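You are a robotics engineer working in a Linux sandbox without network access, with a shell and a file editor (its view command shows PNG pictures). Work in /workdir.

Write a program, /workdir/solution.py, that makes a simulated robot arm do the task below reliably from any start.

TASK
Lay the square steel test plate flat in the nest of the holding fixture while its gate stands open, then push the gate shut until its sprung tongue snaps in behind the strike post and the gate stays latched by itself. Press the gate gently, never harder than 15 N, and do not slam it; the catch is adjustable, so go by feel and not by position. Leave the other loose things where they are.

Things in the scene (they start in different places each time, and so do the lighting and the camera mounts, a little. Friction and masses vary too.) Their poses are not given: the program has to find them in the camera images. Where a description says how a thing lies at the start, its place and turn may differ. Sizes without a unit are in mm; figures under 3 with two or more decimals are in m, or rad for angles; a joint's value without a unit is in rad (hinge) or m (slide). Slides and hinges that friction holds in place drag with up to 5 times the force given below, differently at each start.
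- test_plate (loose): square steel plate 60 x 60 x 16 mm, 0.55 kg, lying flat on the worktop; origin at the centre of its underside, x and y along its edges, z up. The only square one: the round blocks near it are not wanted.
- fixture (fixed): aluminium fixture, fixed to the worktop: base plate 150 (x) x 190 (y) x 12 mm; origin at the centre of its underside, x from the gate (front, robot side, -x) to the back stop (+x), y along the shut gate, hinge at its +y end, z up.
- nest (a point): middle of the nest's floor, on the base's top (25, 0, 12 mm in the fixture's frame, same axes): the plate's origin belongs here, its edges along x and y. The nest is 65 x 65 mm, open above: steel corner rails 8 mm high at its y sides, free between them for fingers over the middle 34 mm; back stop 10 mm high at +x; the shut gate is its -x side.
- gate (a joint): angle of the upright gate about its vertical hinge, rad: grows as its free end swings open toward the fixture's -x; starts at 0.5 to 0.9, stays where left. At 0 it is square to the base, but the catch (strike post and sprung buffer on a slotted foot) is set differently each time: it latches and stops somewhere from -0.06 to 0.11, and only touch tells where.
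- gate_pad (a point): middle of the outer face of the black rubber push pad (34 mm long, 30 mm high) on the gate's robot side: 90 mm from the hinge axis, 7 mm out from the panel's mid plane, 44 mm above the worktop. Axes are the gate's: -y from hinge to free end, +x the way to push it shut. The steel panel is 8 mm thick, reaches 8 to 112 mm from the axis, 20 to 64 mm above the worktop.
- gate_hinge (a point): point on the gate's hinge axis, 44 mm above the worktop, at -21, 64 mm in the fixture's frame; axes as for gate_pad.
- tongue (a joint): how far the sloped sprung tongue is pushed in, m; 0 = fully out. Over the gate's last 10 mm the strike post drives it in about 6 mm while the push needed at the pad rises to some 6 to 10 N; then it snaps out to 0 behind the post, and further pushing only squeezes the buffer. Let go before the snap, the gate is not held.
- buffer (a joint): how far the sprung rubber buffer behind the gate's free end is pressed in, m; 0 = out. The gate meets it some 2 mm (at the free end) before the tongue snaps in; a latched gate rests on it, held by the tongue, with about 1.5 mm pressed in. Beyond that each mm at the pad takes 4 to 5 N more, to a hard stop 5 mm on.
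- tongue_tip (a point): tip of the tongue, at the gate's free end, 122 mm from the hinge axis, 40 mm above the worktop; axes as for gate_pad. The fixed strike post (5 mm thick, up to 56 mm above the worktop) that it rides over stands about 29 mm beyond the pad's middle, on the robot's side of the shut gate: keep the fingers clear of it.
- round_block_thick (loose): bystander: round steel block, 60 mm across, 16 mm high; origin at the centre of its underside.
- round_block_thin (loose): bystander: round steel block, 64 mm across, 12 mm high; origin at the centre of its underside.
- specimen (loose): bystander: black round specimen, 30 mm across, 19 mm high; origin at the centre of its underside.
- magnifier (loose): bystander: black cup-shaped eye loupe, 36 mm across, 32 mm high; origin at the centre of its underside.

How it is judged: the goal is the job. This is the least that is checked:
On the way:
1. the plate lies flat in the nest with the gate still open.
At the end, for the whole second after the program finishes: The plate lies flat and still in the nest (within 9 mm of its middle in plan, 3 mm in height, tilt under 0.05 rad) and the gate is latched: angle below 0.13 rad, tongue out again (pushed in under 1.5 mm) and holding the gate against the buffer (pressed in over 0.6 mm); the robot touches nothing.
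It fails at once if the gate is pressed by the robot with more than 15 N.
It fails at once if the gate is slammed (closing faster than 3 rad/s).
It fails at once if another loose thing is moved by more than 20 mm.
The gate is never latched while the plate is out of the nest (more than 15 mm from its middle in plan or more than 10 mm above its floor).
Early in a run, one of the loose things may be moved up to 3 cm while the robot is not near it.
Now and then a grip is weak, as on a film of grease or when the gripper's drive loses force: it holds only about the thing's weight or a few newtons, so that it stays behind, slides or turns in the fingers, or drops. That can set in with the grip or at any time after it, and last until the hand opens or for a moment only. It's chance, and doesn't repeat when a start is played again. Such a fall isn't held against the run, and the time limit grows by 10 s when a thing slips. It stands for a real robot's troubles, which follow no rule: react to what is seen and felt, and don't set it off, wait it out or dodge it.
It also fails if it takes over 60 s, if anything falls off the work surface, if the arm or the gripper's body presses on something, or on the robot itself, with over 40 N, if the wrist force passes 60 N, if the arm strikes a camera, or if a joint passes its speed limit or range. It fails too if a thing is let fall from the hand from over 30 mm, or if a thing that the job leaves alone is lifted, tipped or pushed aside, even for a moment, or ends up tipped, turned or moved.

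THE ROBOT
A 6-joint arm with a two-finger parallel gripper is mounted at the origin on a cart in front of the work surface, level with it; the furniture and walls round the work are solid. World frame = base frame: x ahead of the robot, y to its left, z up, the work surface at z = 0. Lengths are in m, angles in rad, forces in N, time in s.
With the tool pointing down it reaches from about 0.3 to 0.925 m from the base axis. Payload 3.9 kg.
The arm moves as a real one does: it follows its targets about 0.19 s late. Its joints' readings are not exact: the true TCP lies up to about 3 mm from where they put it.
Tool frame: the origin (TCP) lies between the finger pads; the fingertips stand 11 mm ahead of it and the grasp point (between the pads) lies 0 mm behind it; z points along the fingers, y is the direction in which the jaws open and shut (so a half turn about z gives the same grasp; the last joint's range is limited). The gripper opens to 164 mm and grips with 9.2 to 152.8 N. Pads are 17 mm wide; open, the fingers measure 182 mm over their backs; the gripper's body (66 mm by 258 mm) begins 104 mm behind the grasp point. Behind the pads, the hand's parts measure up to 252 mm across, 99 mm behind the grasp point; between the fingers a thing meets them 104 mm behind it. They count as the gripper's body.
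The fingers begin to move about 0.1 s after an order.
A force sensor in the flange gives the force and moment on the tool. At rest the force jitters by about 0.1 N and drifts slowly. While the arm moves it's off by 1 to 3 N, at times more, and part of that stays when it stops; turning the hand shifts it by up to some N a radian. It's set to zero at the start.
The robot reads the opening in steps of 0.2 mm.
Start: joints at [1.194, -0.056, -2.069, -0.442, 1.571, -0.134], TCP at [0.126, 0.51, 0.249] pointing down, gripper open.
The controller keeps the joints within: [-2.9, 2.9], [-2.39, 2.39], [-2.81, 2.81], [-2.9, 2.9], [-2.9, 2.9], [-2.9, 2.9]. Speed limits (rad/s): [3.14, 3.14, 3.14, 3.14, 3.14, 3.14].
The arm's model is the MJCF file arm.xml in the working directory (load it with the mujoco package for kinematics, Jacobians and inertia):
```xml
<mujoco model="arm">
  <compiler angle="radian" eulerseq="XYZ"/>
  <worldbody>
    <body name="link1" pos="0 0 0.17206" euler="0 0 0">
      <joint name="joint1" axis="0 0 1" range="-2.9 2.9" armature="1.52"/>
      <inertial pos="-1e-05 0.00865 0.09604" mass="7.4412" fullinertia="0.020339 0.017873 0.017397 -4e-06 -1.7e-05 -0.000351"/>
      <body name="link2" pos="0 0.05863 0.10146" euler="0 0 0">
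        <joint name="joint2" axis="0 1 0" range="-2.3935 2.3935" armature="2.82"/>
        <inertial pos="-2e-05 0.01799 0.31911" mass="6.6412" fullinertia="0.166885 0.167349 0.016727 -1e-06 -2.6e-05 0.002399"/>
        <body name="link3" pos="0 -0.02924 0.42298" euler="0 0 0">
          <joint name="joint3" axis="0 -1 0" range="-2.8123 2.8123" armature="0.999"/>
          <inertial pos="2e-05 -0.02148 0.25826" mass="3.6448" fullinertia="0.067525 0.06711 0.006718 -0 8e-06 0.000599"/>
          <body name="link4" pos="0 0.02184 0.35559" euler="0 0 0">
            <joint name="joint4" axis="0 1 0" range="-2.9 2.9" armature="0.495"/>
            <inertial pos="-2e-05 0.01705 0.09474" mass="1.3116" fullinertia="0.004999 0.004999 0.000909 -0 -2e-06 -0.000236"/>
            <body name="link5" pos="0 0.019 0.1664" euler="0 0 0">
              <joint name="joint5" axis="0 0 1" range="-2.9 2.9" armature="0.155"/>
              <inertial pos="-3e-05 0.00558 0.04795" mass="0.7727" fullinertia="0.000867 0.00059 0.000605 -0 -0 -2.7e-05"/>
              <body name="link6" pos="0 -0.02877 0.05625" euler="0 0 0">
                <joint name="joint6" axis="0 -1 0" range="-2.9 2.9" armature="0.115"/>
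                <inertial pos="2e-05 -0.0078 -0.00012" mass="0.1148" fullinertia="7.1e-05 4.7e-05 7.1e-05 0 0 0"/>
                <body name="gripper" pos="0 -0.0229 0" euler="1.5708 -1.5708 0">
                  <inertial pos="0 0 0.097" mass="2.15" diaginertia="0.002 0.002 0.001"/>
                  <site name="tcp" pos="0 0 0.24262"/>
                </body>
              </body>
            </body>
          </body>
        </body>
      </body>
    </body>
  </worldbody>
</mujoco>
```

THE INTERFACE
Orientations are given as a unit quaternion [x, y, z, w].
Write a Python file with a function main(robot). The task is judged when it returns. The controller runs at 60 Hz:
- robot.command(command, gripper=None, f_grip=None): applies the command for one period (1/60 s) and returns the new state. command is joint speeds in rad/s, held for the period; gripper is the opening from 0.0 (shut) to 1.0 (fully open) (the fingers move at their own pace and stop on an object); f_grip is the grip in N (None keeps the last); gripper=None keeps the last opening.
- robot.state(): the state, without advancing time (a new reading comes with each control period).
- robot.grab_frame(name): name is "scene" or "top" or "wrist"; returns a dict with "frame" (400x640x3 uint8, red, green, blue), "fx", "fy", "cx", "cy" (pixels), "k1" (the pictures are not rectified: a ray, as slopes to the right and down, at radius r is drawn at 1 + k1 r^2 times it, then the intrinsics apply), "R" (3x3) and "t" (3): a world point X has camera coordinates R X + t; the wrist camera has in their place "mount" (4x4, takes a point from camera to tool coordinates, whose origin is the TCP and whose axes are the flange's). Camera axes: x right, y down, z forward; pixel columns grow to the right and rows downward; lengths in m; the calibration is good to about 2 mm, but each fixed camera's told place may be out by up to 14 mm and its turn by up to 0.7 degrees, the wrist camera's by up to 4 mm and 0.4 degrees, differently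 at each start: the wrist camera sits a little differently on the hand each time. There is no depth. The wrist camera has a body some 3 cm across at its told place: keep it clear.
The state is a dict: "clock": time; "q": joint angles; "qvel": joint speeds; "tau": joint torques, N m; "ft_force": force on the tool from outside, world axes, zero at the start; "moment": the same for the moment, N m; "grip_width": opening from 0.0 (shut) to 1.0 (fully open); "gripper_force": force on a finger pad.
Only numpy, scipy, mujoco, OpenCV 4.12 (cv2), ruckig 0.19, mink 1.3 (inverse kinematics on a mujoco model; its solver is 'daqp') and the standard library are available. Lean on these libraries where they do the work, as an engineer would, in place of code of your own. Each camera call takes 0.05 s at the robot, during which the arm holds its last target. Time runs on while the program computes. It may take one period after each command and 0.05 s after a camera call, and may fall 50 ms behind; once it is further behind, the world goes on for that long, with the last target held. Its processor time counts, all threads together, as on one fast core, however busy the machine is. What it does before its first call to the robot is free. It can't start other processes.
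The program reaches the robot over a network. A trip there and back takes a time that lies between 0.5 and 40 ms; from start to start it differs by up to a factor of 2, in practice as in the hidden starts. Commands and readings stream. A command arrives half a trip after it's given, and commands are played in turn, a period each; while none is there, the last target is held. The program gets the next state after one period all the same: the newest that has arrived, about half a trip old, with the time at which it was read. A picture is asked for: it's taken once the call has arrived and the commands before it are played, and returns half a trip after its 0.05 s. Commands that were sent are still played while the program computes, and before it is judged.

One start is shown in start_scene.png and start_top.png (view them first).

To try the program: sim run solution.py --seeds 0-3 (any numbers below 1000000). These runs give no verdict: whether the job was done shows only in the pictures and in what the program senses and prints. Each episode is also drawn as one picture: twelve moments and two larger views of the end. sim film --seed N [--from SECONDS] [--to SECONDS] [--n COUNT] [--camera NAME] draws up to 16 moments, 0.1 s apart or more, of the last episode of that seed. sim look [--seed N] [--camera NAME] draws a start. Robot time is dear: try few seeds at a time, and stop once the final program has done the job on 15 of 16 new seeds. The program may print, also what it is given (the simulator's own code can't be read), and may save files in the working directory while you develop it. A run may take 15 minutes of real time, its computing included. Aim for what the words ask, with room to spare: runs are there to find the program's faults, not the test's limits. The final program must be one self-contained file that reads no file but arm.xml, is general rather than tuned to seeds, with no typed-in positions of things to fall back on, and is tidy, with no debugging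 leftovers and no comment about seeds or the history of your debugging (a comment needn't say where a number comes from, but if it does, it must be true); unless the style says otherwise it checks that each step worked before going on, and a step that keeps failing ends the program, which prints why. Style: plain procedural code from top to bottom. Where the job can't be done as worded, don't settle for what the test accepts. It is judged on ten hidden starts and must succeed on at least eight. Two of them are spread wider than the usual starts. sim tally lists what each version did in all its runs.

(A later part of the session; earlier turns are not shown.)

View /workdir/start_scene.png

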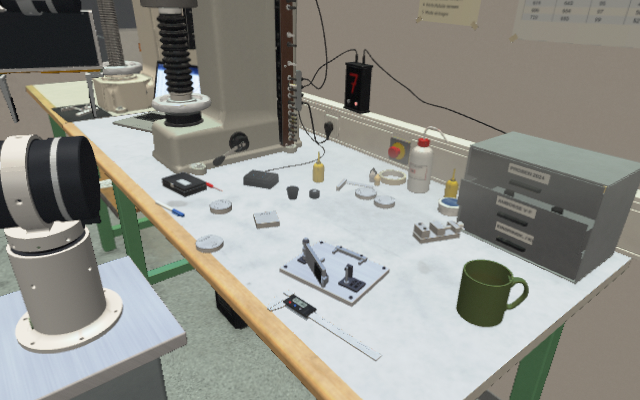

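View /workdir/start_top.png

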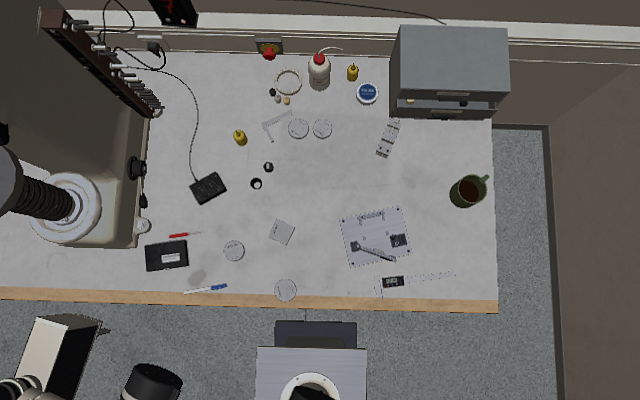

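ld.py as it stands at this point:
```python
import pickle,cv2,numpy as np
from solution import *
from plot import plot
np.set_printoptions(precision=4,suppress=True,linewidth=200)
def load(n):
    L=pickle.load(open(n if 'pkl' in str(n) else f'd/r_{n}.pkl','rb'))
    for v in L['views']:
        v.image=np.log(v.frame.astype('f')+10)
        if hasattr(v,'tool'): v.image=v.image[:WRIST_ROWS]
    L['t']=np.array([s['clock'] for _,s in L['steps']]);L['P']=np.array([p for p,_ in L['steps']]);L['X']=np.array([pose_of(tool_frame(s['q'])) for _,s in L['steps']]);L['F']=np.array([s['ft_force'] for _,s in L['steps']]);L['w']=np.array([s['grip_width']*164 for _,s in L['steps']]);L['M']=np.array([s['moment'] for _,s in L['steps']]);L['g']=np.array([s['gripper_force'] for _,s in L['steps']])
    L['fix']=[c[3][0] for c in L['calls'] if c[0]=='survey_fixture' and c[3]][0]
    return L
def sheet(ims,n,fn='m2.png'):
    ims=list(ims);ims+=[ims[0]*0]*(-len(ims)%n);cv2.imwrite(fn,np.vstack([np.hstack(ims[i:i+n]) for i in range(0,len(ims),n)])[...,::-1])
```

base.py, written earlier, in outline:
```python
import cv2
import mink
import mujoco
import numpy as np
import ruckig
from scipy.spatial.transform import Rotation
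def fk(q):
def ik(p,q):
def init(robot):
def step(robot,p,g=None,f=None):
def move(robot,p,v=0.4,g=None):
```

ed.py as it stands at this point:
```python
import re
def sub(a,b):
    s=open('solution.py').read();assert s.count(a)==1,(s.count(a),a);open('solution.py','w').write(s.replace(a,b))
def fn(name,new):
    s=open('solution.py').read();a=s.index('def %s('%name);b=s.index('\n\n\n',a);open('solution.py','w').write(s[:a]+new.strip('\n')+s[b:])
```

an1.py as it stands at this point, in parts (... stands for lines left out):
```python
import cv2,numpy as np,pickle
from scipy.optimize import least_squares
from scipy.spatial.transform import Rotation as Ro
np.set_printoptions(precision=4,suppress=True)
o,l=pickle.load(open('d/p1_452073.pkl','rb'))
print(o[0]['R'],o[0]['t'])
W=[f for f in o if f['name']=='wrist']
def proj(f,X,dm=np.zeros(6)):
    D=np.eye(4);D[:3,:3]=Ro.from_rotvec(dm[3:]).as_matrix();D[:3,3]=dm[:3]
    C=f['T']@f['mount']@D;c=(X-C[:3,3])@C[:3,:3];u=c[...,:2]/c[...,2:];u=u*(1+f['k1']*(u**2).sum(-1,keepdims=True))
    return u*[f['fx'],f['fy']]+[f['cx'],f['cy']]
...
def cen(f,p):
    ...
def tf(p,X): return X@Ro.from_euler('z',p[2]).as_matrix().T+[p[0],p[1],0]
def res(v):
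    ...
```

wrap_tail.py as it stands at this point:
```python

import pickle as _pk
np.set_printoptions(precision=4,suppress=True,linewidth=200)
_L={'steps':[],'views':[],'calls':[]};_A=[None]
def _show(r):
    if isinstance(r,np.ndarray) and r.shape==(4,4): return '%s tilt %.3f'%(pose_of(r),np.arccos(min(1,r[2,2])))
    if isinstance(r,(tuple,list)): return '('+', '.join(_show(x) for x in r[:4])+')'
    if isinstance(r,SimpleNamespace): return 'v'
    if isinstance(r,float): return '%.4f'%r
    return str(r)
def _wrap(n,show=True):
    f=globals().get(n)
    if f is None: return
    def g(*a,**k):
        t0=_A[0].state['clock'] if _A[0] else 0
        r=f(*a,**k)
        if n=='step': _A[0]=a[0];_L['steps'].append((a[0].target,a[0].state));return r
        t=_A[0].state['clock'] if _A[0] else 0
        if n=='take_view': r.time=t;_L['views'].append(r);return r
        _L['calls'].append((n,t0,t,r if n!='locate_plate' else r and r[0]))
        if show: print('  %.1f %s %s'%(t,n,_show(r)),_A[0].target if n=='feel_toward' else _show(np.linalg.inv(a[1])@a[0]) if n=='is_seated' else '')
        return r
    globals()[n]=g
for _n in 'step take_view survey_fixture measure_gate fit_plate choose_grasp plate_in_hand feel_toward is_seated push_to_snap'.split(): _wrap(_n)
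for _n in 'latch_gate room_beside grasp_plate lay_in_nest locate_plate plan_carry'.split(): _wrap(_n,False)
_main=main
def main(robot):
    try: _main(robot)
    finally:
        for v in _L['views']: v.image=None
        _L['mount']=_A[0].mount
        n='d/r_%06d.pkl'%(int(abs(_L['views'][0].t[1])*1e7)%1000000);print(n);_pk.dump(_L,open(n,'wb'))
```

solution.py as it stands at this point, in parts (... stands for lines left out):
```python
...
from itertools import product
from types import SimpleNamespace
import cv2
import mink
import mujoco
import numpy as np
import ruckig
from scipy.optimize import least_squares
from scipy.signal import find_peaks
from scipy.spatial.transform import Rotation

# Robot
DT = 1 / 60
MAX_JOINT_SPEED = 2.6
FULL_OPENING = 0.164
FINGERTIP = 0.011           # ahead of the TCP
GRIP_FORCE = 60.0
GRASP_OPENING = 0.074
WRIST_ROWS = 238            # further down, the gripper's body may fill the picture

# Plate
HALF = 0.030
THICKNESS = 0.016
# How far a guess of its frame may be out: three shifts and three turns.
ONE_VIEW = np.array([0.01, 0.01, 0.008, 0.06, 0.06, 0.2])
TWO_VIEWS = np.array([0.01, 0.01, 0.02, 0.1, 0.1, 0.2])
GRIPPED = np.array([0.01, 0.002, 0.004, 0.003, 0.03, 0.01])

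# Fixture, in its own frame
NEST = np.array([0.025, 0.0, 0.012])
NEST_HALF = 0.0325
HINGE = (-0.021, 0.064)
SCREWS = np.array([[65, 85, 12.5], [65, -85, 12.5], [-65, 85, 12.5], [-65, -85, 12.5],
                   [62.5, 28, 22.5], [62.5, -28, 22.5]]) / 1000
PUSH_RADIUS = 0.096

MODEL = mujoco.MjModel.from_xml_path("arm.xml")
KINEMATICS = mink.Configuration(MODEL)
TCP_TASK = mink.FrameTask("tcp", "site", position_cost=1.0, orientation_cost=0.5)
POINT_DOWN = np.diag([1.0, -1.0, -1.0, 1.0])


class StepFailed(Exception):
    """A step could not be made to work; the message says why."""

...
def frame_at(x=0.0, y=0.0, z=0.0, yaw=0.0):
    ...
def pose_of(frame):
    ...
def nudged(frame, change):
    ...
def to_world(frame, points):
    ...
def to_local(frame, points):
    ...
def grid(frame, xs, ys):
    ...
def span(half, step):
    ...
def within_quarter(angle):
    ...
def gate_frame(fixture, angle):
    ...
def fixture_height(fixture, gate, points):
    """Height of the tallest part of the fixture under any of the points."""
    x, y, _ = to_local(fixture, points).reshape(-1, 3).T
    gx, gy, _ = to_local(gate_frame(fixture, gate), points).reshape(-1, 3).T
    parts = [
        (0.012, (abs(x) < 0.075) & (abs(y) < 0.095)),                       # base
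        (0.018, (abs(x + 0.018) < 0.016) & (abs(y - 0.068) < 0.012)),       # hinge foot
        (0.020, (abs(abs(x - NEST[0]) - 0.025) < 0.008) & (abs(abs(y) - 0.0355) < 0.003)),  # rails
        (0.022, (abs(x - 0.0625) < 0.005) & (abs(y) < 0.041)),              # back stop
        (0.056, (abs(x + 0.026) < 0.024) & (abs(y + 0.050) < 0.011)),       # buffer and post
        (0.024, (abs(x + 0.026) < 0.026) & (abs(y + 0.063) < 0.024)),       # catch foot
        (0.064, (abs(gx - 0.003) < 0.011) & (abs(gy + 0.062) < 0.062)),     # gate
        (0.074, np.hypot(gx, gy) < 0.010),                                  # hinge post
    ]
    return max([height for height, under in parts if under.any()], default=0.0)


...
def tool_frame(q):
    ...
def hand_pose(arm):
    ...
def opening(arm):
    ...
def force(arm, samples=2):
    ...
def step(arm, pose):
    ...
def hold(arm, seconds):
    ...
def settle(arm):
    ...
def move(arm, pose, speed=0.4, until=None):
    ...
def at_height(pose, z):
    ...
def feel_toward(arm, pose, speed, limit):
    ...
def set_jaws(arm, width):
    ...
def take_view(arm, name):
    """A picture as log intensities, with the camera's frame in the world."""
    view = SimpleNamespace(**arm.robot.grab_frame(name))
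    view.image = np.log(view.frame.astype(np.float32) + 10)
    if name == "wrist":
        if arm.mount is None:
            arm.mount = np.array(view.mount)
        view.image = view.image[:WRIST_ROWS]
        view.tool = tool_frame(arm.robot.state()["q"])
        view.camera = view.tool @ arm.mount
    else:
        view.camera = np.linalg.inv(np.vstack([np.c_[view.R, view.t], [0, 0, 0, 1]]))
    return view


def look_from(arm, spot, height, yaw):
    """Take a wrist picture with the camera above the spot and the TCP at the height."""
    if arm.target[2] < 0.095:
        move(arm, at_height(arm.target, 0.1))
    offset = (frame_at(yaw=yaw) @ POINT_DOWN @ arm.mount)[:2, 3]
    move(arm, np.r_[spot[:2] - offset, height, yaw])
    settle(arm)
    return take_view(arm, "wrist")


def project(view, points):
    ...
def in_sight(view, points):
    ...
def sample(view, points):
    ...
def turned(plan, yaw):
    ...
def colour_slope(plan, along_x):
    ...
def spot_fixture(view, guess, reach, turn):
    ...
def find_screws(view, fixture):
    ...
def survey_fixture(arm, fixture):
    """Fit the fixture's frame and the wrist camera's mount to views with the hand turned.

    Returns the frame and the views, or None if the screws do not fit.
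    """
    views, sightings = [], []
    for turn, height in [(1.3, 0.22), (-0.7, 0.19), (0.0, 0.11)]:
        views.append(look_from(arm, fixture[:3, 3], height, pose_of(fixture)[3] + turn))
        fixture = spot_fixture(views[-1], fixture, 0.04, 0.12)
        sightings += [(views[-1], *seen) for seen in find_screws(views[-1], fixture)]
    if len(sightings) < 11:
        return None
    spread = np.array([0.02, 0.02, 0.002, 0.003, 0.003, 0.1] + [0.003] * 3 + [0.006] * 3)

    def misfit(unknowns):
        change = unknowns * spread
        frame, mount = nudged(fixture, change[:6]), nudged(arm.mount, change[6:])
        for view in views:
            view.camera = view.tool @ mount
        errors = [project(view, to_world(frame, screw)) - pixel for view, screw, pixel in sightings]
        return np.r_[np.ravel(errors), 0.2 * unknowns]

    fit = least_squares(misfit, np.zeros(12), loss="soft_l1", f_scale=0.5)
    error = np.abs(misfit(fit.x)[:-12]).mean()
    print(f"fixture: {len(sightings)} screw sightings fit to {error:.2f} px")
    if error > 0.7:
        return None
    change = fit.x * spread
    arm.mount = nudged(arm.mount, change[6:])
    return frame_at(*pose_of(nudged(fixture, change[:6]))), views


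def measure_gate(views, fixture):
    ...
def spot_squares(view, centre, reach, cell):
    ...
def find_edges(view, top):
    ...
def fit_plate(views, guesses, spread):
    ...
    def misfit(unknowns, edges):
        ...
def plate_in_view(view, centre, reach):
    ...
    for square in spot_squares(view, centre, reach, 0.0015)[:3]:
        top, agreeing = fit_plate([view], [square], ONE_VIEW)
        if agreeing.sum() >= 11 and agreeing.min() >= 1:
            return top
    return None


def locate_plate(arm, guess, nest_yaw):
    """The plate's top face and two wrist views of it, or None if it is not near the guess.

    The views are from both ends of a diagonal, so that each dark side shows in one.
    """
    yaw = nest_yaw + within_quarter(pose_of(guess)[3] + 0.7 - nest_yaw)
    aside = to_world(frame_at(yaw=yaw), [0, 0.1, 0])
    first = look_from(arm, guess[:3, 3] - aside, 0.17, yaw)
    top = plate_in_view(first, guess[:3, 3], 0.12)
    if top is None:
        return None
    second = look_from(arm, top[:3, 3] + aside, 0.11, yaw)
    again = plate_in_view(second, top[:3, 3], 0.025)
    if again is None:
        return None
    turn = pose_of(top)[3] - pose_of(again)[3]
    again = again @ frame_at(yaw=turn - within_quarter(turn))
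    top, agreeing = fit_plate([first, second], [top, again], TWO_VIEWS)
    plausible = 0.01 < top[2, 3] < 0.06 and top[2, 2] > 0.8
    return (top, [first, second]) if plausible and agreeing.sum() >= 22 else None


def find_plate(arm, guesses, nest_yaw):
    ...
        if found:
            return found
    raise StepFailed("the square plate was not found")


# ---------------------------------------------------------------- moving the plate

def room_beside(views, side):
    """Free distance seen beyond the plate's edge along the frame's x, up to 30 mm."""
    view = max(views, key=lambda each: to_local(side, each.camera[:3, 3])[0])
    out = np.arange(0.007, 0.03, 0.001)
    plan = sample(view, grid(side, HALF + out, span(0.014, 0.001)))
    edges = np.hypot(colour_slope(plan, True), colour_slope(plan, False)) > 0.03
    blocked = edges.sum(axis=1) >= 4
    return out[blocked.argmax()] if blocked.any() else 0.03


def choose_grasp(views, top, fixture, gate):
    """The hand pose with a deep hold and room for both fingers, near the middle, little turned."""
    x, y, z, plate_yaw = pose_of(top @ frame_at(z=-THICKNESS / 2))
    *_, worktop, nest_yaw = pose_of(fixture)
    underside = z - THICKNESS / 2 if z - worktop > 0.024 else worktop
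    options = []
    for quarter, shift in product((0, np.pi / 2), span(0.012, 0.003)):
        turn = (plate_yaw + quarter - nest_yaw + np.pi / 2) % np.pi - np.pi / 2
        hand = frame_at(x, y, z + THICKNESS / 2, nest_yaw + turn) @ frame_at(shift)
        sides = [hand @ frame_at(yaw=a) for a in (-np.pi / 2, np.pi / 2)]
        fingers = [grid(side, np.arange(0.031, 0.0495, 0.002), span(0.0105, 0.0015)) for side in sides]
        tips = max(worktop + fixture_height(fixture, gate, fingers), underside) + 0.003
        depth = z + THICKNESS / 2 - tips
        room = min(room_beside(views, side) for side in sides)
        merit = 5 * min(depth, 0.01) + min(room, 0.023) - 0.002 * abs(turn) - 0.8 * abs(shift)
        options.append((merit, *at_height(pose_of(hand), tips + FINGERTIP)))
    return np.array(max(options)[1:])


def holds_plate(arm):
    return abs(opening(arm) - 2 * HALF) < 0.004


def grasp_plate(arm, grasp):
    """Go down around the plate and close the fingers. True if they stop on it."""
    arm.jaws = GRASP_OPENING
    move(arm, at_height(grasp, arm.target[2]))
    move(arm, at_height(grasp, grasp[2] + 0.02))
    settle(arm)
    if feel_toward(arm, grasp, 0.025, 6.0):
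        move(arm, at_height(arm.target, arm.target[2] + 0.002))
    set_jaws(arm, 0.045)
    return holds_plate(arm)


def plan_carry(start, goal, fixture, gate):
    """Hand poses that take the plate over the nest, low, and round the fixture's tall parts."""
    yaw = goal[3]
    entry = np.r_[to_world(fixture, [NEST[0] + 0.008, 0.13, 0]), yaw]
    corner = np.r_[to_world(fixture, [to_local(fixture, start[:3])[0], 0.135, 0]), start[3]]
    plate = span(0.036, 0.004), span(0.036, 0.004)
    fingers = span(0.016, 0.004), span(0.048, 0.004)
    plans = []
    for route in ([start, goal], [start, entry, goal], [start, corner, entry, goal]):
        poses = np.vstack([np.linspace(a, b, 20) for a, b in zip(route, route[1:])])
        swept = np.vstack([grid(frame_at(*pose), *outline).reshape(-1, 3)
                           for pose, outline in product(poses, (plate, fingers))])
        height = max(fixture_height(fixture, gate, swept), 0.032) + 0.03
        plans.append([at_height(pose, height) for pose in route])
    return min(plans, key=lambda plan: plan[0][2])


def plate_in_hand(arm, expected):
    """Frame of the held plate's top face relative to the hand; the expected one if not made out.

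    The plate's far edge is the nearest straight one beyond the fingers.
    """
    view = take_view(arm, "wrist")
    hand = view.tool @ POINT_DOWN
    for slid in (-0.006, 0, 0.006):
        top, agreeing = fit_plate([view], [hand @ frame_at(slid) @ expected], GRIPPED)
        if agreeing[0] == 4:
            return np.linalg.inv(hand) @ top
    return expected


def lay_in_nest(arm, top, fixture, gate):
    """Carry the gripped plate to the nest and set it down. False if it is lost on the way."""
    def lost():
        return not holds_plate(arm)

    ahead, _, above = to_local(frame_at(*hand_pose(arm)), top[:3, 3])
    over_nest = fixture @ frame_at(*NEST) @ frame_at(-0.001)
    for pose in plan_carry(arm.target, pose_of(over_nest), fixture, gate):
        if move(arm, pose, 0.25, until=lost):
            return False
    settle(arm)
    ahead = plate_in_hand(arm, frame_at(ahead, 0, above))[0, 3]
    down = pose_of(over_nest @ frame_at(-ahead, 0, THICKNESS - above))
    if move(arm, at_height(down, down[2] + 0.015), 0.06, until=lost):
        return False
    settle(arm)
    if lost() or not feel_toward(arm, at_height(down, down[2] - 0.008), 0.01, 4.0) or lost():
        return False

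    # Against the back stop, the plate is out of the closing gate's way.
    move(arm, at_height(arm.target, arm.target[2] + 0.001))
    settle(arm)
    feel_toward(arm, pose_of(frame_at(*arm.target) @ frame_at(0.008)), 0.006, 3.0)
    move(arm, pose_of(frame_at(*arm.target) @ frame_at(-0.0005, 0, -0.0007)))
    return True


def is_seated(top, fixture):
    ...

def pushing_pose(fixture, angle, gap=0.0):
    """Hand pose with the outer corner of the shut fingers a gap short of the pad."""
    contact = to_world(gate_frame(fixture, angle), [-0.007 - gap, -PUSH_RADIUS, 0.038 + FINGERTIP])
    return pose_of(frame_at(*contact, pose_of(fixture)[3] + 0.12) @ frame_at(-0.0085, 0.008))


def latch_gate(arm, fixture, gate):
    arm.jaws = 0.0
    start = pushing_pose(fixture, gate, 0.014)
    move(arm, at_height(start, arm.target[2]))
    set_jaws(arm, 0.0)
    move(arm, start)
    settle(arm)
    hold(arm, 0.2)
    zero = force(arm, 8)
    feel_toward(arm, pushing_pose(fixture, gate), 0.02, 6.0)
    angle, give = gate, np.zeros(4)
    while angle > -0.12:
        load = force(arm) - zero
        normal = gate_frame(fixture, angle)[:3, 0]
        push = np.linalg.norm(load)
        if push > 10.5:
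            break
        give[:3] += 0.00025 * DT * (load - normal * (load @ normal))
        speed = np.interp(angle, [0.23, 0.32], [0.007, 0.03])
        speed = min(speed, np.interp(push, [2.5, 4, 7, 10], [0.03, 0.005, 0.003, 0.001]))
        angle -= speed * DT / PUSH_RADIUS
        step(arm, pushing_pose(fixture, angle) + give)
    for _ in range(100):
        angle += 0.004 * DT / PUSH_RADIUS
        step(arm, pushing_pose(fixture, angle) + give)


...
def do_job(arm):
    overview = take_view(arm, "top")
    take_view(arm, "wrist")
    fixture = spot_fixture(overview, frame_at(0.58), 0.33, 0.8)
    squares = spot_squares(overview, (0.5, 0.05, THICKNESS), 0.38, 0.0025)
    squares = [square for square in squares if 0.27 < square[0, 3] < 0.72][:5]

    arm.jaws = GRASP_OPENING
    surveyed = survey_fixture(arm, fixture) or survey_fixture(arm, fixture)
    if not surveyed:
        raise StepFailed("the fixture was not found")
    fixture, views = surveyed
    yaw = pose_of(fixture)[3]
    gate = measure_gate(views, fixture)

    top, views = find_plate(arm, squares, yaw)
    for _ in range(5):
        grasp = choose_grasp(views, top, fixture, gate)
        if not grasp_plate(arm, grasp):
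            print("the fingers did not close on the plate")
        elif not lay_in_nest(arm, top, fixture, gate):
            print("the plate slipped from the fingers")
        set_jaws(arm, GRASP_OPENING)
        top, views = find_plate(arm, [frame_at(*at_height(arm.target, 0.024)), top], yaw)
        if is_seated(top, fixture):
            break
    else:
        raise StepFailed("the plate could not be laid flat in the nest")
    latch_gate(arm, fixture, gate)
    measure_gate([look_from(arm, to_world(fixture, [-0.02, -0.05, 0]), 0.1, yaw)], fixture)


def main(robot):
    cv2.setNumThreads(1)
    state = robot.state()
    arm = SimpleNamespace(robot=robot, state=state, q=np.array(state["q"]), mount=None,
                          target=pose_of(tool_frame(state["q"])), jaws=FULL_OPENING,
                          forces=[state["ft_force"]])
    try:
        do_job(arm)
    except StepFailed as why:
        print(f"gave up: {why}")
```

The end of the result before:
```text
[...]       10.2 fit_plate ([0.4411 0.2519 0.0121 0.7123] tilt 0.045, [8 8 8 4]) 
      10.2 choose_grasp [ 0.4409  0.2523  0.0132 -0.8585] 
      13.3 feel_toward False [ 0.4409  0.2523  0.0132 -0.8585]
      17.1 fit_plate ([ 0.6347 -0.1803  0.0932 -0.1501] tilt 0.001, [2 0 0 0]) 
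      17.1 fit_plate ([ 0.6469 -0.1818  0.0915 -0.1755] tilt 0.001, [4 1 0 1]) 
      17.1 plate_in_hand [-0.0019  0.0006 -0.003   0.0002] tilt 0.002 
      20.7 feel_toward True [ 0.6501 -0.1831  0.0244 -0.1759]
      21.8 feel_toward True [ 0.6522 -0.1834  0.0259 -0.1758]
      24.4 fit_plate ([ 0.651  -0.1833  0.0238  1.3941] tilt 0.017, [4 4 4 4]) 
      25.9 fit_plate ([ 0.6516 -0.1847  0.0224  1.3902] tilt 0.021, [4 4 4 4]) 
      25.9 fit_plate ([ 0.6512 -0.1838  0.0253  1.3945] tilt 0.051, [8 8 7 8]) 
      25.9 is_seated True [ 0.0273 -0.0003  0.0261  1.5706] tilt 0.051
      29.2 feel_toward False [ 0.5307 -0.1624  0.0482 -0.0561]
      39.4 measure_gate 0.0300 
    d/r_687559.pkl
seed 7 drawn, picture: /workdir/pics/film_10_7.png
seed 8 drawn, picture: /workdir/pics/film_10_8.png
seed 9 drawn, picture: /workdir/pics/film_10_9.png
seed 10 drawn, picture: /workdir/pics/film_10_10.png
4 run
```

```bash
cd /workdir; cat >> ld.py <<'E'
def curve(L):
    c=[c for c in L['calls'] if c[0]=='latch_gate'][-1];t=L['t'];k=(t>c[1])&(t<c[2])&(L['X'][:,2]<0.053)
    X=L['X'][k];C=np.array([to_local(L['fix'],to_world(frame_at(*x),[.0085,-.008,0])) for x in X])[:,:2]-HINGE
    ang=np.arctan2(-C[:,0],-C[:,1])-np.arctan2(.007,PUSH_RADIUS)
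    F=L['F'][k];F=F-F[15:25].mean(0);Fl=np.array([f@gate_frame(L['fix'],a)[:3,:3] for f,a in zip(F,ang)])*[-1,1,1]
    return t[k],ang,Fl
def latchpic(L):
    v=L['views'][-1];a=span(.03,.00015)
    return np.exp(sample(v,grid(L['fix']@frame_at(-.025,-.05,.045),-a,-a))).clip(0,255).astype('u1')
E
python - <<'E'
from ld import *
ps=[];ims=[]
for n in (595057,619410,797763,828419,687559):
    L=load(n);t,a,F=curve(L);k=a<a.min()+0.22;ps.append(('%s gate %.3f'%(n,L['calls'][-1][3]*-96),-a[k]*96,F[k]));ims.append(latchpic(L))
plot(ps,H=330);sheet(ims,5)
E
```

View /workdir/m.png

View /workdir/m2.png

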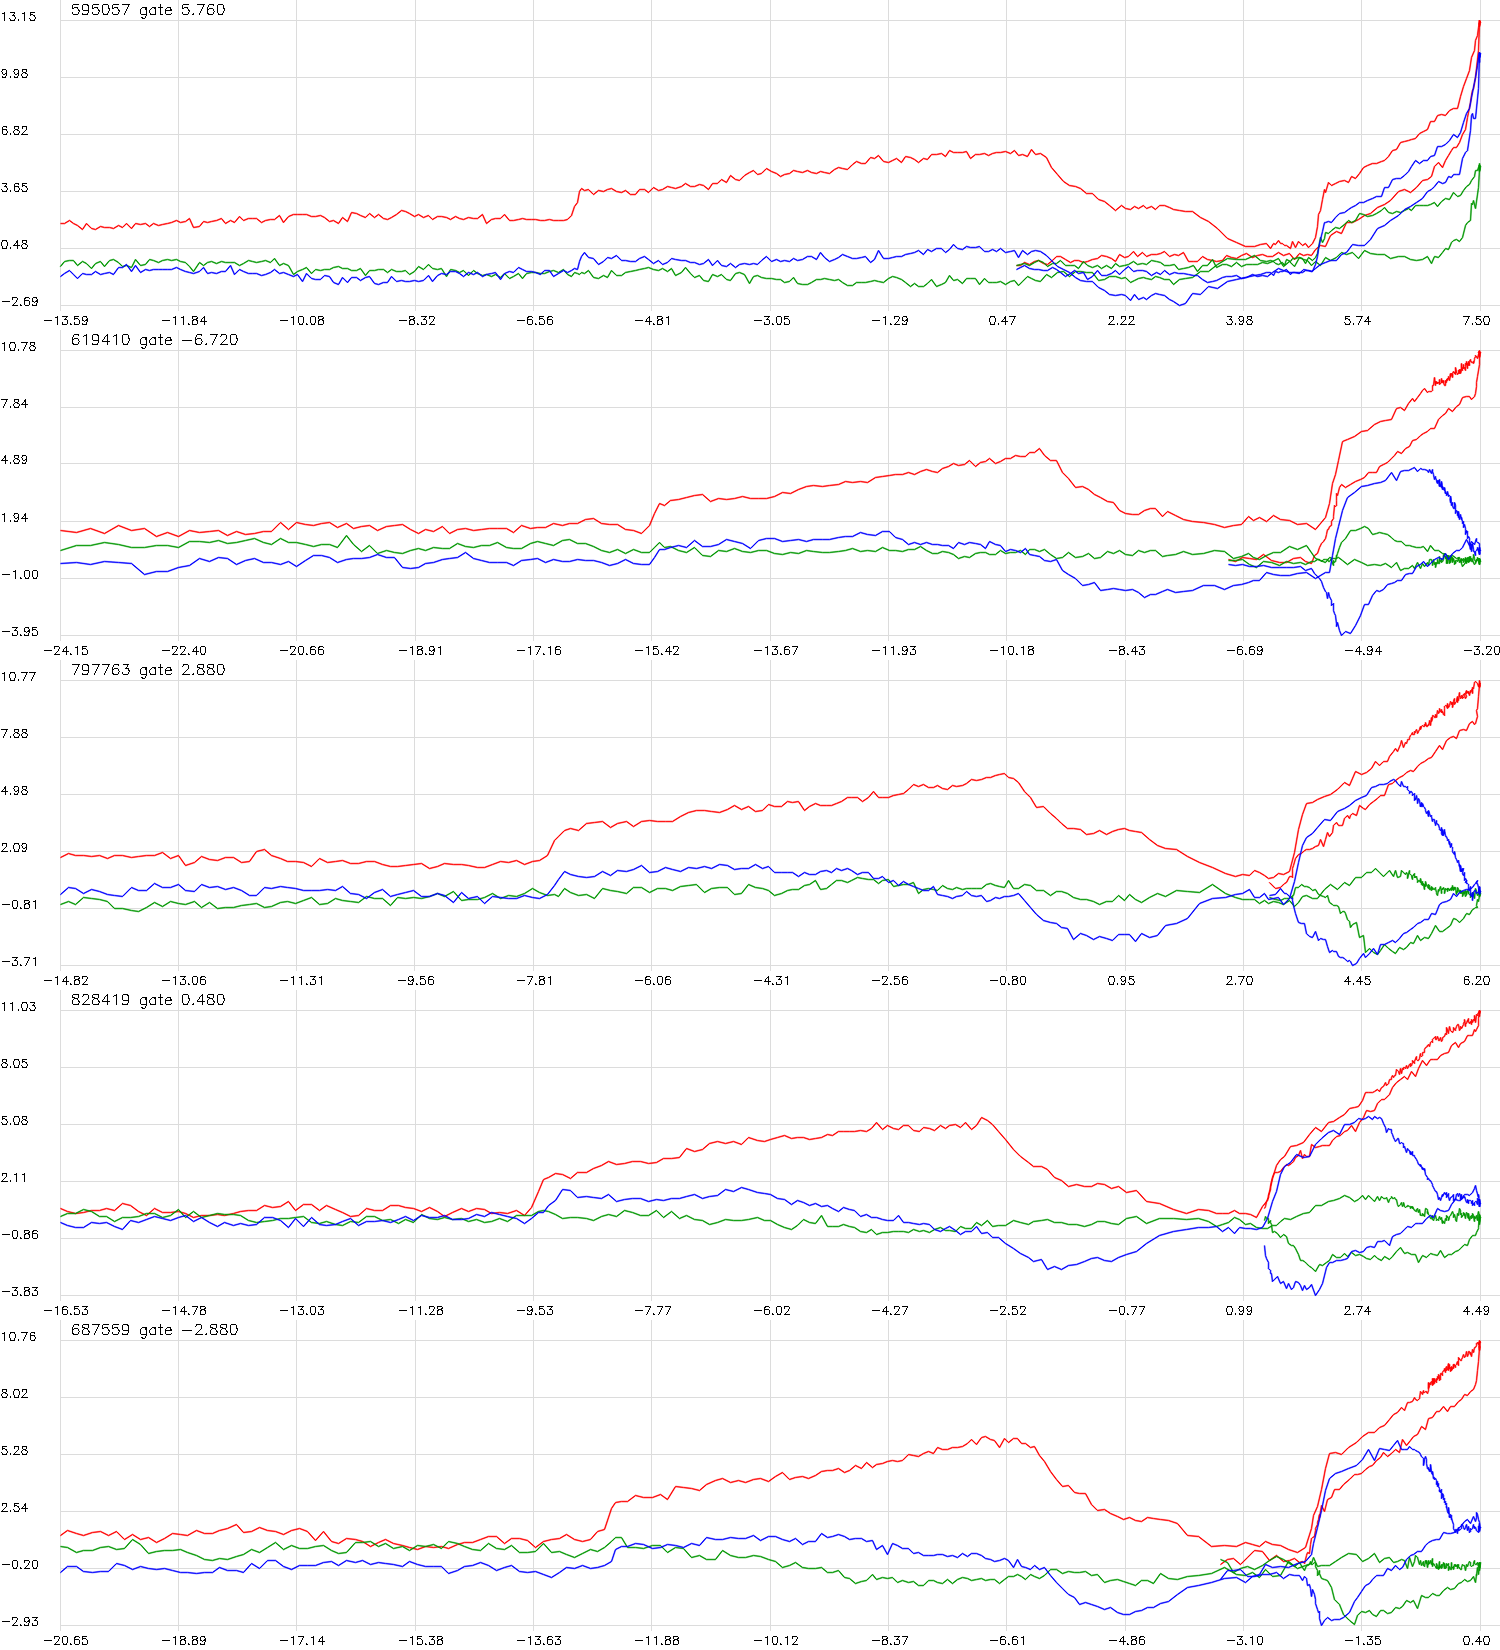

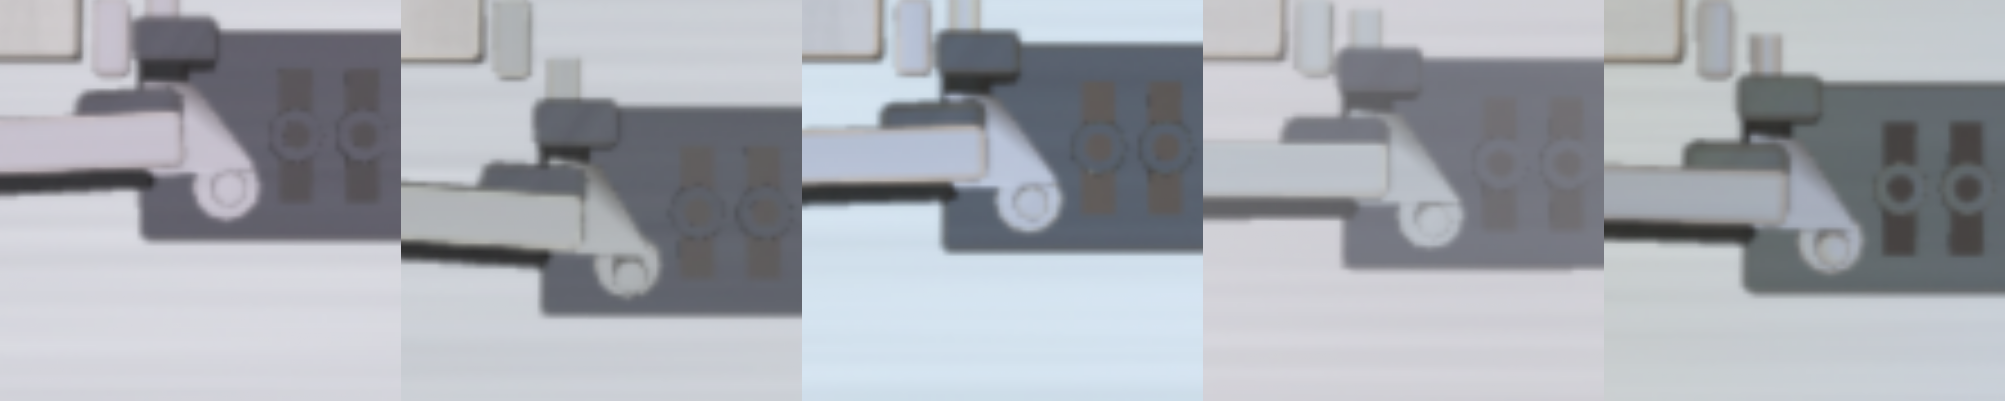

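```bash
cd /workdir; python - <<'E'
from ld import *
o,l=pickle.load(open('d/p1_452073.pkl','rb'))
V=[]
for f in o[:2]:
    v=SimpleNamespace(**f);v.camera=np.linalg.inv(np.vstack([np.c_[v.R,v.t],[0,0,0,1]]));V.append(v)
for n,a,b in [('cab top front left',(399,73),(1099-640,1348-1200)),('cab top front right',(514,75),(1218-640,1398-1200)),('mug rim',(477,177),(1123-640,1465-1200)),('wheel',(68,210),(812-640,1308-1200)),('bottle',(317,47),(1057-640,1335-1200)),('oil',(238,128),(953-640,1354-1200))]:
    r=least_squares(lambda X:np.r_[project(V[0],X)-a,project(V[1],X)-b],[.6,0,0.1]);print(n,r.x,abs(r.fun).max())
import base
for r in (.26,.3,.33):
  for z in (.015,.11,.2):
    q=np.array([0,0,-2.1,-.5,1.57,0.])
    for _ in range(6):q=base.ik([r,0,z,0],q)
    print(r,z,q)
for n in (595057,619410,797763,828419,687559):
    L=load(n);v=L['views'][-1];g=L['calls'][-1][3]
    r=np.arange(.1125,.122,.00025);p=sample(v,grid(gate_frame(L['fix'],g)@frame_at(z=.045),span(.001,.0005),-r)).mean((0,2));d=p[:-4]-p[4:];print(n,r[d.argmax()+2],d.max(),'grip',L['g'].max(),np.median(L['w'][L['g']>30]),[round(measure_gate([v],L['fix']),3) for v in L['views'][2:5]+L['views'][-3:-1]],np.unique([round(c[3],3) for c in L['calls'] if c[0]=='room_beside']))
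E
```

```text
cab top front left [ 0.8695 -0.2087  0.1983] 2.40175742875482
cab top front right [ 0.8518 -0.5065  0.1819] 4.409903705246052
mug rim [ 0.6152 -0.4497  0.0898] 6.355332810472191
wheel [0.5126 0.6704 0.1892] 0.088668551904874
bottle [0.9711 0.0079 0.1586] 4.224572127844908
oil [0.7649 0.2436 0.0833] 4.044447479439327
0.26 0.015 [-0.2191 -0.1045 -2.8123 -1.0454  1.5593 -0.2186]
0.26 0.11 [-0.2709 -0.7004 -2.8123 -0.5324  1.5702 -0.2709]
0.26 0.2 [-0.2735 -0.8735 -2.5878 -0.1435  1.5708 -0.2735]
0.3 0.015 [-0.202   0.1462 -2.8123 -1.3264  1.5622 -0.2017]
0.3 0.11 [-0.2363 -0.4489 -2.8006 -0.7809  1.5708 -0.2363]
0.3 0.2 [-0.2363 -0.6955 -2.563  -0.2967  1.5708 -0.2363]
0.33 0.015 [-0.1958  0.274  -2.8123 -1.4806  1.5656 -0.1957]
0.33 0.11 [-0.2145 -0.3106 -2.7522 -0.8708  1.5708 -0.2145]
0.33 0.2 [-0.2145 -0.573  -2.5322 -0.3884  1.5708 -0.2145]
595057 0.11800000000000001 0.25384903 grip 60.127190351486206 59.263318298183584 [np.float64(0.765), np.float64(0.77), np.float64(0.765), np.float64(0.765), np.float64(0.03)] [0.03]
619410 0.11975000000000001 0.24957752 grip 60.11672258377075 59.263318298183584 [np.float64(0.815), np.float64(0.815), np.float64(0.81), np.float64(0.81), np.float64(0.815)] [0.011 0.012 0.015 0.017 0.018 0.03 ]
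797763 0.11900000000000001 0.27453613 grip 60.036431550979614 59.263318298183584 [np.float64(0.54), np.float64(0.54), np.float64(0.54), np.float64(0.535), np.float64(0.545)] [0.03]
828419 0.11925000000000001 0.18661165 grip 60.03733277320862 59.263318298183584 [np.float64(0.5), np.float64(0.505), np.float64(0.5), np.float64(0.495), np.float64(0.505)] [0.03]
687559 0.11900000000000001 0.21027088 grip 60.11435329914093 59.43025722296721 [np.float64(0.665), np.float64(0.665), np.float64(0.665), np.float64(0.66), np.float64(0.67)] [0.03]
```

```bash
cd /workdir; python - <<'E'
from ed import *
sub('''PUSH_RADIUS = 0.096
''','''
# Gate
PUSH_RADIUS = 0.096         # on the outer half of the pad, clear of the strike post
PUSH_LIMIT = 11.5           # leaves room for the sensor's error and the arm's lag
SNAP_DROP = 2.2             # the push falls by more than this as the tongue passes the post
BUFFER_RISE = 4.0           # and then rises by this much on the buffer
TONGUE_SLOPE = 0.119        # radius at which the fully out tongue's slope crosses the gate's mid plane
''')
sub('''KINEMATICS = mink''','''MODEL.jnt_range[:] *= 0.992
KINEMATICS = mink''')
sub('orientation_cost=0.5','orientation_cost=0.05')
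sub('''        (0.064, (abs(gx - 0.003) < 0.011) & (abs(gy + 0.062) < 0.062)),     # gate
        (0.074, np.hypot(gx, gy) < 0.010),                                  # hinge post
''','''        (0.064, (abs(gx) < 0.004) & (abs(gy + 0.06) < 0.052)),              # gate panel
        (0.060, (abs(gx - 0.003) < 0.011) & (abs(gy + 0.084) < 0.04)),      # its fittings
        (0.074, np.hypot(gx, gy) < 0.009),                                  # hinge post
''')
fn('look_from','''
def viewing_pose(arm, spot, height, yaw):
    """Hand pose with the wrist camera above the spot and the TCP at the height."""
    offset = (frame_at(yaw=yaw) @ POINT_DOWN @ arm.mount)[:2, 3]
    return np.r_[spot[:2] - offset, height, yaw]


def in_free_space(pose):
    """The nearest viewing pose that keeps the hand off the arm's base and the bench's ends."""
    xy = np.array([pose[0], np.clip(pose[1], -0.36, 0.36)])
    radius = np.linalg.norm(xy)
    return np.r_[xy * np.clip(radius, 0.33, 0.8) / radius, pose[2:]]


def look_from(arm, spot, height, yaw):
    """Rise clear of the work and take a wrist picture from above the spot."""
    if arm.target[2] < 0.095:
        move(arm, at_height(arm.target, 0.1))
    move(arm, in_free_space(viewing_pose(arm, spot, height, yaw)))
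    settle(arm)
    return take_view(arm, "wrist")
''')
sub('''def locate_plate(arm, guess, nest_yaw):
    """The plate's top face and two wrist views of it, or None if it is not near the guess.

    The views are from both ends of a diagonal, so that each dark side shows in one.
    """
    yaw = nest_yaw + within_quarter(pose_of(guess)[3] + 0.7 - nest_yaw)
    aside = to_world(frame_at(yaw=yaw), [0, 0.1, 0])
''','''def choose_diagonal(arm, guess, nest_yaw):
    """Hand yaw and camera offset for views from both ends of one of the plate's diagonals.

    Each dark side of the plate then shows in one of the two.
    """
    options = []
    for quarters in (-1, 0, 1):
        turn = within_quarter(pose_of(guess)[3] + 0.7 - nest_yaw) + quarters * np.pi / 2
        yaw = nest_yaw + turn
        aside = to_world(frame_at(yaw=yaw), [0, 0.1, 0])
        poses = [viewing_pose(arm, guess[:3, 3] + end * aside, 0, yaw) for end in (-1, 0, 1)]
        cramped = max(np.linalg.norm(in_free_space(pose) - pose) for pose in poses)
        if abs(yaw) < 2.0:
            options.append((cramped + 0.02 * abs(turn), yaw, aside))
    return min(options)[1:]


def locate_plate(arm, guess, nest_yaw):
    """The plate's top face and two wrist views of it, or None if it is not near the guess."""
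    yaw, aside = choose_diagonal(arm, guess, nest_yaw)
''')
sub('aside, 0.11, yaw)','aside, 0.125, yaw)')
sub('0.01 < top[2, 3]','0.005 < top[2, 3]')
sub('''    if feel_toward(arm, grasp, 0.025, 6.0):
        move(arm, at_height(arm.target, arm.target[2] + 0.002))
''','''    if feel_toward(arm, grasp, 0.025, 5.0):
        move(arm, at_height(arm.target, arm.target[2] + 0.0015))
        if arm.target[2] > grasp[2] + 0.006:
            return False
''')
sub('''def lay_in_nest(arm, top, fixture, gate):
    """Carry the gripped plate to the nest and set it down. False if it is lost on the way."""
    def lost():
        return not holds_plate(arm)
''','''def lay_in_nest(arm, top, route, fixture):
    """Carry the gripped plate along the route and set it down. False if it is lost on the way."""
    def lost():
        return opening(arm) < SQUEEZE_OPENING + 0.003
''')
sub('''def holds_plate(arm):
    return abs(opening(arm) - 2 * HALF) < 0.004


''','')
sub('''    set_jaws(arm, 0.045)
    return holds_plate(arm)''','''    set_jaws(arm, SQUEEZE_OPENING)
    return abs(opening(arm) - 2 * HALF) < 0.004''')
sub('GRASP_OPENING = 0.074\n','GRASP_OPENING = 0.074\nSQUEEZE_OPENING = 0.045     # reached only if the plate is not between the fingers\n')
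sub('''    for pose in plan_carry(arm.target, pose_of(over_nest), fixture, gate):
''','''    for pose in route:
''')
sub('''def plan_carry(start, goal, fixture, gate):''','def plan_carry(start, fixture, gate):')
sub('''    yaw = goal[3]
    entry = np.r_[to_world(fixture, [NEST[0] + 0.008, 0.13, 0]), yaw]''','''    goal = pose_of(fixture @ frame_at(*NEST))
    entry = pose_of(fixture @ frame_at(NEST[0] + 0.01, 0.13))''')
sub('''    if move(arm, at_height(down, down[2] + 0.015), 0.06, until=lost):
        return False
    settle(arm)
    if lost() or not feel_toward(arm, at_height(down, down[2] - 0.008), 0.01, 4.0) or lost():
        return False

    # Against the back stop, the plate is out of the closing gate's way.
    move(arm, at_height(arm.target, arm.target[2] + 0.001))
    settle(arm)
    feel_toward(arm, pose_of(frame_at(*arm.target) @ frame_at(0.008)), 0.006, 3.0)
    move(arm, pose_of(frame_at(*arm.target) @ frame_at(-0.0005, 0, -0.0007)))
    return True
''','''    move(arm, at_height(down, arm.target[2]))
    touched = (feel_toward(arm, at_height(down, down[2] + 0.011), 0.022, 4.0)
               or feel_toward(arm, at_height(down, down[2] - 0.01), 0.01, 4.0))
    if lost() or not touched:
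        return False

    # Against the back stop, the plate is out of the closing gate's way.
    if arm.target[2] < down[2] + 0.005:
        move(arm, at_height(arm.target, arm.target[2] + 0.001))
        settle(arm)
        feel_toward(arm, pose_of(frame_at(*arm.target) @ frame_at(0.008)), 0.006, 3.0)
        move(arm, pose_of(frame_at(*arm.target) @ frame_at(-0.0005, 0, -0.0007)))
    return True
''')
fn('latch_gate','''
def push_to_snap(arm, fixture, angle):
    """Swing the gate shut from the angle until the snap and then the buffer are felt, and let go.

    The push also ends at the force limit. Returns the angle at which it ended.
    """
    zero = force(arm, 8)
    feel_toward(arm, pushing_pose(fixture, angle, 0.003), 0.02, 4.0)
    angle += 0.003 / PUSH_RADIUS
    give = np.zeros(4)
    peak, valley = -np.inf, np.inf
    while angle > -0.12:
        load = force(arm, 3) - zero
        normal = gate_frame(fixture, angle)[:3, 0]
        push, total = -load @ normal, np.linalg.norm(load)
        if angle < 0.24:
            peak = max(peak, push)
            if peak > 3.5 and push < peak - SNAP_DROP:
                valley = min(valley, push)
        if push > valley + BUFFER_RISE or total > PUSH_LIMIT:
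            break
        # Yield along the pad's face, or the rubber's friction adds to the load on the gate.
        give[:3] = np.clip(give[:3] + 0.00025 * DT * (load + push * normal), -0.004, 0.004)
        speed = min(np.interp(angle, [0.23, 0.32], [0.006, 0.03]),
                    np.interp(total, [2.5, 4, 7, 10], [0.03, 0.005, 0.003, 0.001]),
                    0.003 if valley < np.inf else np.inf)
        angle -= speed * DT / PUSH_RADIUS
        step(arm, pushing_pose(fixture, angle) + give)
    print(f"gate: snap {'felt' if valley < np.inf else 'not felt'}, push ended at {angle:.3f} rad")
    move(arm, pushing_pose(fixture, angle, 0.014) + give, 0.025)
    return angle


def tongue_depth(view, fixture, angle):
    """How far the tongue is pushed in, from where its pale slope meets the catch's dark foot."""
    radii = np.arange(0.1115, 0.122, 0.00025)
    tongue = gate_frame(fixture, angle) @ frame_at(z=0.045)
    profile = sample(view, grid(tongue, span(0.001, 0.0005), -radii)).mean(axis=(0, 2))
    return TONGUE_SLOPE - radii[np.argmax(profile[:-4] - profile[4:]) + 2]


def latch_gate(arm, fixture, angle):
    """Push the gate shut and see that it stays shut with its tongue out."""
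    arm.jaws = 0.0
    yaw = pushing_pose(fixture, 0)[3]
    view = look_from(arm, to_world(gate_frame(fixture, angle), [0.02, -0.06, 0]), 0.11, yaw)
    angle = max(angle, measure_gate([view], fixture))
    for _ in range(3):
        start = pushing_pose(fixture, angle, 0.014)
        move(arm, at_height(start, 0.1))
        set_jaws(arm, 0.0)
        move(arm, start)
        settle(arm)
        hold(arm, 0.15)
        deepest = push_to_snap(arm, fixture, angle)
        view = look_from(arm, to_world(fixture, [-0.02, -0.05, 0]), 0.1, yaw)
        angle = measure_gate([view], fixture)
        depth = tongue_depth(view, fixture, angle)
        print(f"gate: rests at {angle:.3f} rad, tongue pushed in {1000 * depth:.1f} mm")
        if angle < min(0.14, deepest + 0.06) and depth < 0.002:
            return
    raise StepFailed("the gate does not stay latched")
''')
sub('''        if not grasp_plate(arm, grasp):''','''        route = plan_carry(grasp, fixture, gate)
        if not grasp_plate(arm, grasp):''')
sub('lay_in_nest(arm, top, fixture, gate):\n            print','lay_in_nest(arm, top, route, fixture):\n            print')
sub('''        top, views = find_plate(arm, [frame_at(*at_height(arm.target, 0.024)), top], yaw)
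''','''        places = [arm.target, (route[0] + route[1]) / 2, route[-2], route[0], route[-1]]
        top, views = find_plate(arm, [frame_at(*at_height(place, 0.022)) for place in places], yaw)
''')
sub('''    measure_gate([look_from(arm, to_world(fixture, [-0.02, -0.05, 0]), 0.1, yaw)], fixture)
''','''    print("done: the plate lies in the nest and the gate is latched")
''')
sub('''        if arm.mount is None:
            arm.mount = np.array(view.mount)
''','')
sub('''    take_view(arm, "wrist")
    fixture = spot''','    fixture = spot')
sub('''mount=None,
''','''
                          mount=np.array(robot.grab_frame("wrist")["mount"]),
''')
sub('q=np.array(state["q"]), \n','q=np.array(state["q"]),\n')
E
sed -i "s/'step take_view survey_fixture measure_gate fit_plate choose_grasp plate_in_hand feel_toward is_seated push_to_snap'/'step take_view measure_gate locate_plate choose_grasp plate_in_hand is_seated'/; s/lay_in_nest locate_plate plan_carry/lay_in_nest plan_carry fit_plate feel_toward survey_fixture push_to_snap/" wrap_tail.py
cat solution.py wrap_tail.py > dbg.py; sim run dbg.py --seeds 11-17
```

```text
seed 11: ran (37.03 s, 0.49 s of it while the program computed)
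  peaks (forces smoothed over 0.04 s; joint_speed as a share of its limit): {'wrist_N': 7.97, 'joint_speed': 0.6}
  printed:
    fixture: 17 screw sightings fit to 0.22 px
      6.2 measure_gate 0.8800 
      9.3 locate_plate ([0.4661 0.2779 0.0151 0.1667] tilt 0.010, (v, v)) 
      9.3 choose_grasp [0.4661 0.2778 0.0134 0.1667] 
      15.7 plate_in_hand [-0.0013  0.0004 -0.0038  0.0001] tilt 0.004 
      23.7 locate_plate ([ 0.6004 -0.0361  0.0247  1.3358] tilt 0.040, (v, v)) 
      23.7 is_seated True [ 0.0275 -0.0003  0.0252  1.5749] tilt 0.040
      25.1 measure_gate 0.8750 
    gate: snap felt, push ended at 0.078 rad
      35.6 measure_gate 0.0850 
    gate: rests at 0.085 rad, tongue pushed in -0.0 mm
    done: the plate lies in the nest and the gate is latched
    d/r_753113.pkl
seed 12: ran (36.86 s, 0.61 s of it while the program computed)
  peaks (forces smoothed over 0.04 s; joint_speed as a share of its limit): {'wrist_N': 8.66, 'joint_speed': 0.64}
  printed:
    fixture: 17 screw sightings fit to 0.18 px
      6.5 measure_gate 0.8550 
      9.3 locate_plate ([0.5948 0.0579 0.0167 0.6204] tilt 0.010, (v, v)) 
      9.3 choose_grasp [0.5947 0.0579 0.0146 0.6204] 
      15.6 plate_in_hand [-0.0006  0.0002 -0.0024  0.0001] tilt 0.004 
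      23.2 locate_plate ([ 0.5708 -0.1517  0.0269  1.4076] tilt 0.032, (v, v)) 
      23.2 is_seated True [ 0.0247 -0.0006  0.0263  1.5722] tilt 0.032
      24.5 measure_gate 0.8550 
    gate: snap felt, push ended at 0.044 rad
      35.4 measure_gate 0.0450 
    gate: rests at 0.045 rad, tongue pushed in -0.0 mm
    done: the plate lies in the nest and the gate is latched
    d/r_734190.pkl
seed 13: ran (37.83 s, 1.02 s of it while the program computed)
  peaks (forces smoothed over 0.04 s; joint_speed as a share of its limit): {'wrist_N': 7.47, 'joint_speed': 0.64}
  printed:
    fixture: 17 screw sightings fit to 0.22 px
      6.7 measure_gate 0.8650 
      9.6 locate_plate ([0.4988 0.0369 0.016  1.5078] tilt 0.019, (v, v)) 
      9.6 choose_grasp [ 0.4988  0.0371  0.0144 -0.063 ] 
      16.8 plate_in_hand [-0.0013  0.0005 -0.002  -0.0022] tilt 0.003 
      24.9 locate_plate ([ 0.6812 -0.0252  0.0279  1.4465] tilt 0.023, (v, v)) 
      24.9 is_seated True [ 0.0274 -0.0007  0.0274  1.571 ] tilt 0.023
      26.3 measure_gate 0.8600 
    gate: snap felt, push ended at 0.084 rad
      36.4 measure_gate 0.1000 
    gate: rests at 0.100 rad, tongue pushed in -0.5 mm
    done: the plate lies in the nest and the gate is latched
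    d/r_740116.pkl
seed 14: ran (39.64 s, 0.73 s of it while the program computed)
  peaks (forces smoothed over 0.04 s; joint_speed as a share of its limit): {'wrist_N': 8.81, 'joint_speed': 0.68}
  printed:
    fixture: 18 screw sightings fit to 0.19 px
      6.9 measure_gate 0.6850 
      10.4 locate_plate ([0.4049 0.1724 0.0149 0.5009] tilt 0.046, (v, v)) 
      10.4 choose_grasp [0.4049 0.1727 0.014  0.5009] 
      17.3 plate_in_hand [-0.0023  0.0003 -0.0062  0.0001] tilt 0.005 
      25.5 locate_plate ([ 0.5884 -0.2416  0.026   0.1746] tilt 0.048, (v, v)) 
      25.5 is_seated True [ 0.0273 -0.0007  0.0261 -0.0001] tilt 0.048
      26.9 measure_gate 0.6850 
    gate: snap felt, push ended at -0.007 rad
      38.2 measure_gate 0.0050 
    gate: rests at 0.005 rad, tongue pushed in -0.5 mm
    done: the plate lies in the nest and the gate is latched
    d/r_850429.pkl
seed 15: ran (38.17 s, 0.87 s of it while the program computed)
  peaks (forces smoothed over 0.04 s; joint_speed as a share of its limit): {'wrist_N': 8.41, 'joint_speed': 0.65}
  printed:
    fixture: 16 screw sightings fit to 0.18 px
      6.5 measure_gate 0.6800 
      9.6 locate_plate ([0.4466 0.1963 0.0153 0.2693] tilt 0.008, (v, v)) 
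      9.6 choose_grasp [0.4465 0.1963 0.0146 0.2693] 
      16.1 plate_in_hand [-0.0003  0.0004 -0.0012  0.0001] tilt 0.002 
      24.4 locate_plate ([ 0.6056 -0.0697  0.0279  1.3397] tilt 0.026, (v, v)) 
      24.4 is_seated True [ 0.0275 -0.0006  0.0274  1.5717] tilt 0.026
      25.9 measure_gate 0.6750 
    gate: snap felt, push ended at 0.009 rad
      36.7 measure_gate 0.0250 
    gate: rests at 0.025 rad, tongue pushed in -1.0 mm
    done: the plate lies in the nest and the gate is latched
    d/r_741905.pkl
seed 16: ran (37.46 s, 0.87 s of it while the program computed)
  peaks (forces smoothed over 0.04 s; joint_speed as a share of its limit): {'wrist_N': 8.34, 'joint_speed': 0.6}
  printed:
    fixture: 17 screw sightings fit to 0.21 px
      6.6 measure_gate 0.5100 
      9.5 locate_plate ([0.4696 0.1945 0.0172 1.5085] tilt 0.020, (v, v)) 
      9.5 choose_grasp [ 0.4695  0.1947  0.0144 -0.0623] 
      15.9 plate_in_hand [-0.0008  0.0005 -0.0017  0.0001] tilt 0.004 
      24.0 locate_plate ([ 0.6424 -0.075   0.0264  1.4922] tilt 0.052, (v, v)) 
      24.0 is_seated True [ 0.0274 -0.001   0.026   1.5725] tilt 0.052
      25.4 measure_gate 0.5150 
    gate: snap felt, push ended at 0.001 rad
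      36.0 measure_gate 0.0100 
    gate: rests at 0.010 rad, tongue pushed in -0.3 mm
    done: the plate lies in the nest and the gate is latched
    d/r_561695.pkl
seed 17: ran (19.48 s, 1.12 s of it while the program computed)
  peaks (forces smoothed over 0.04 s; joint_speed as a share of its limit): {'wrist_N': 3.2, 'joint_speed': 0.59}
  printed:
    fixture: 17 screw sightings fit to 0.20 px
      6.6 measure_gate 0.7900 
      8.3 locate_plate None 
      10.6 locate_plate None 
      12.6 locate_plate None 
      14.5 locate_plate None 
      18.0 locate_plate None 
    gave up: the square plate was not found
    d/r_473123.pkl
seed 11 drawn, picture: /workdir/pics/film_17_11.png
seed 12 drawn, picture: /workdir/pics/film_17_12.png
seed 13 drawn, picture: /workdir/pics/film_17_13.png
seed 14 drawn, picture: /workdir/pics/film_17_14.png
seed 15 drawn, picture: /workdir/pics/film_17_15.png
seed 16 drawn, picture: /workdir/pics/film_17_16.png
seed 17 drawn, picture: /workdir/pics/film_17_17.png
7 run
```

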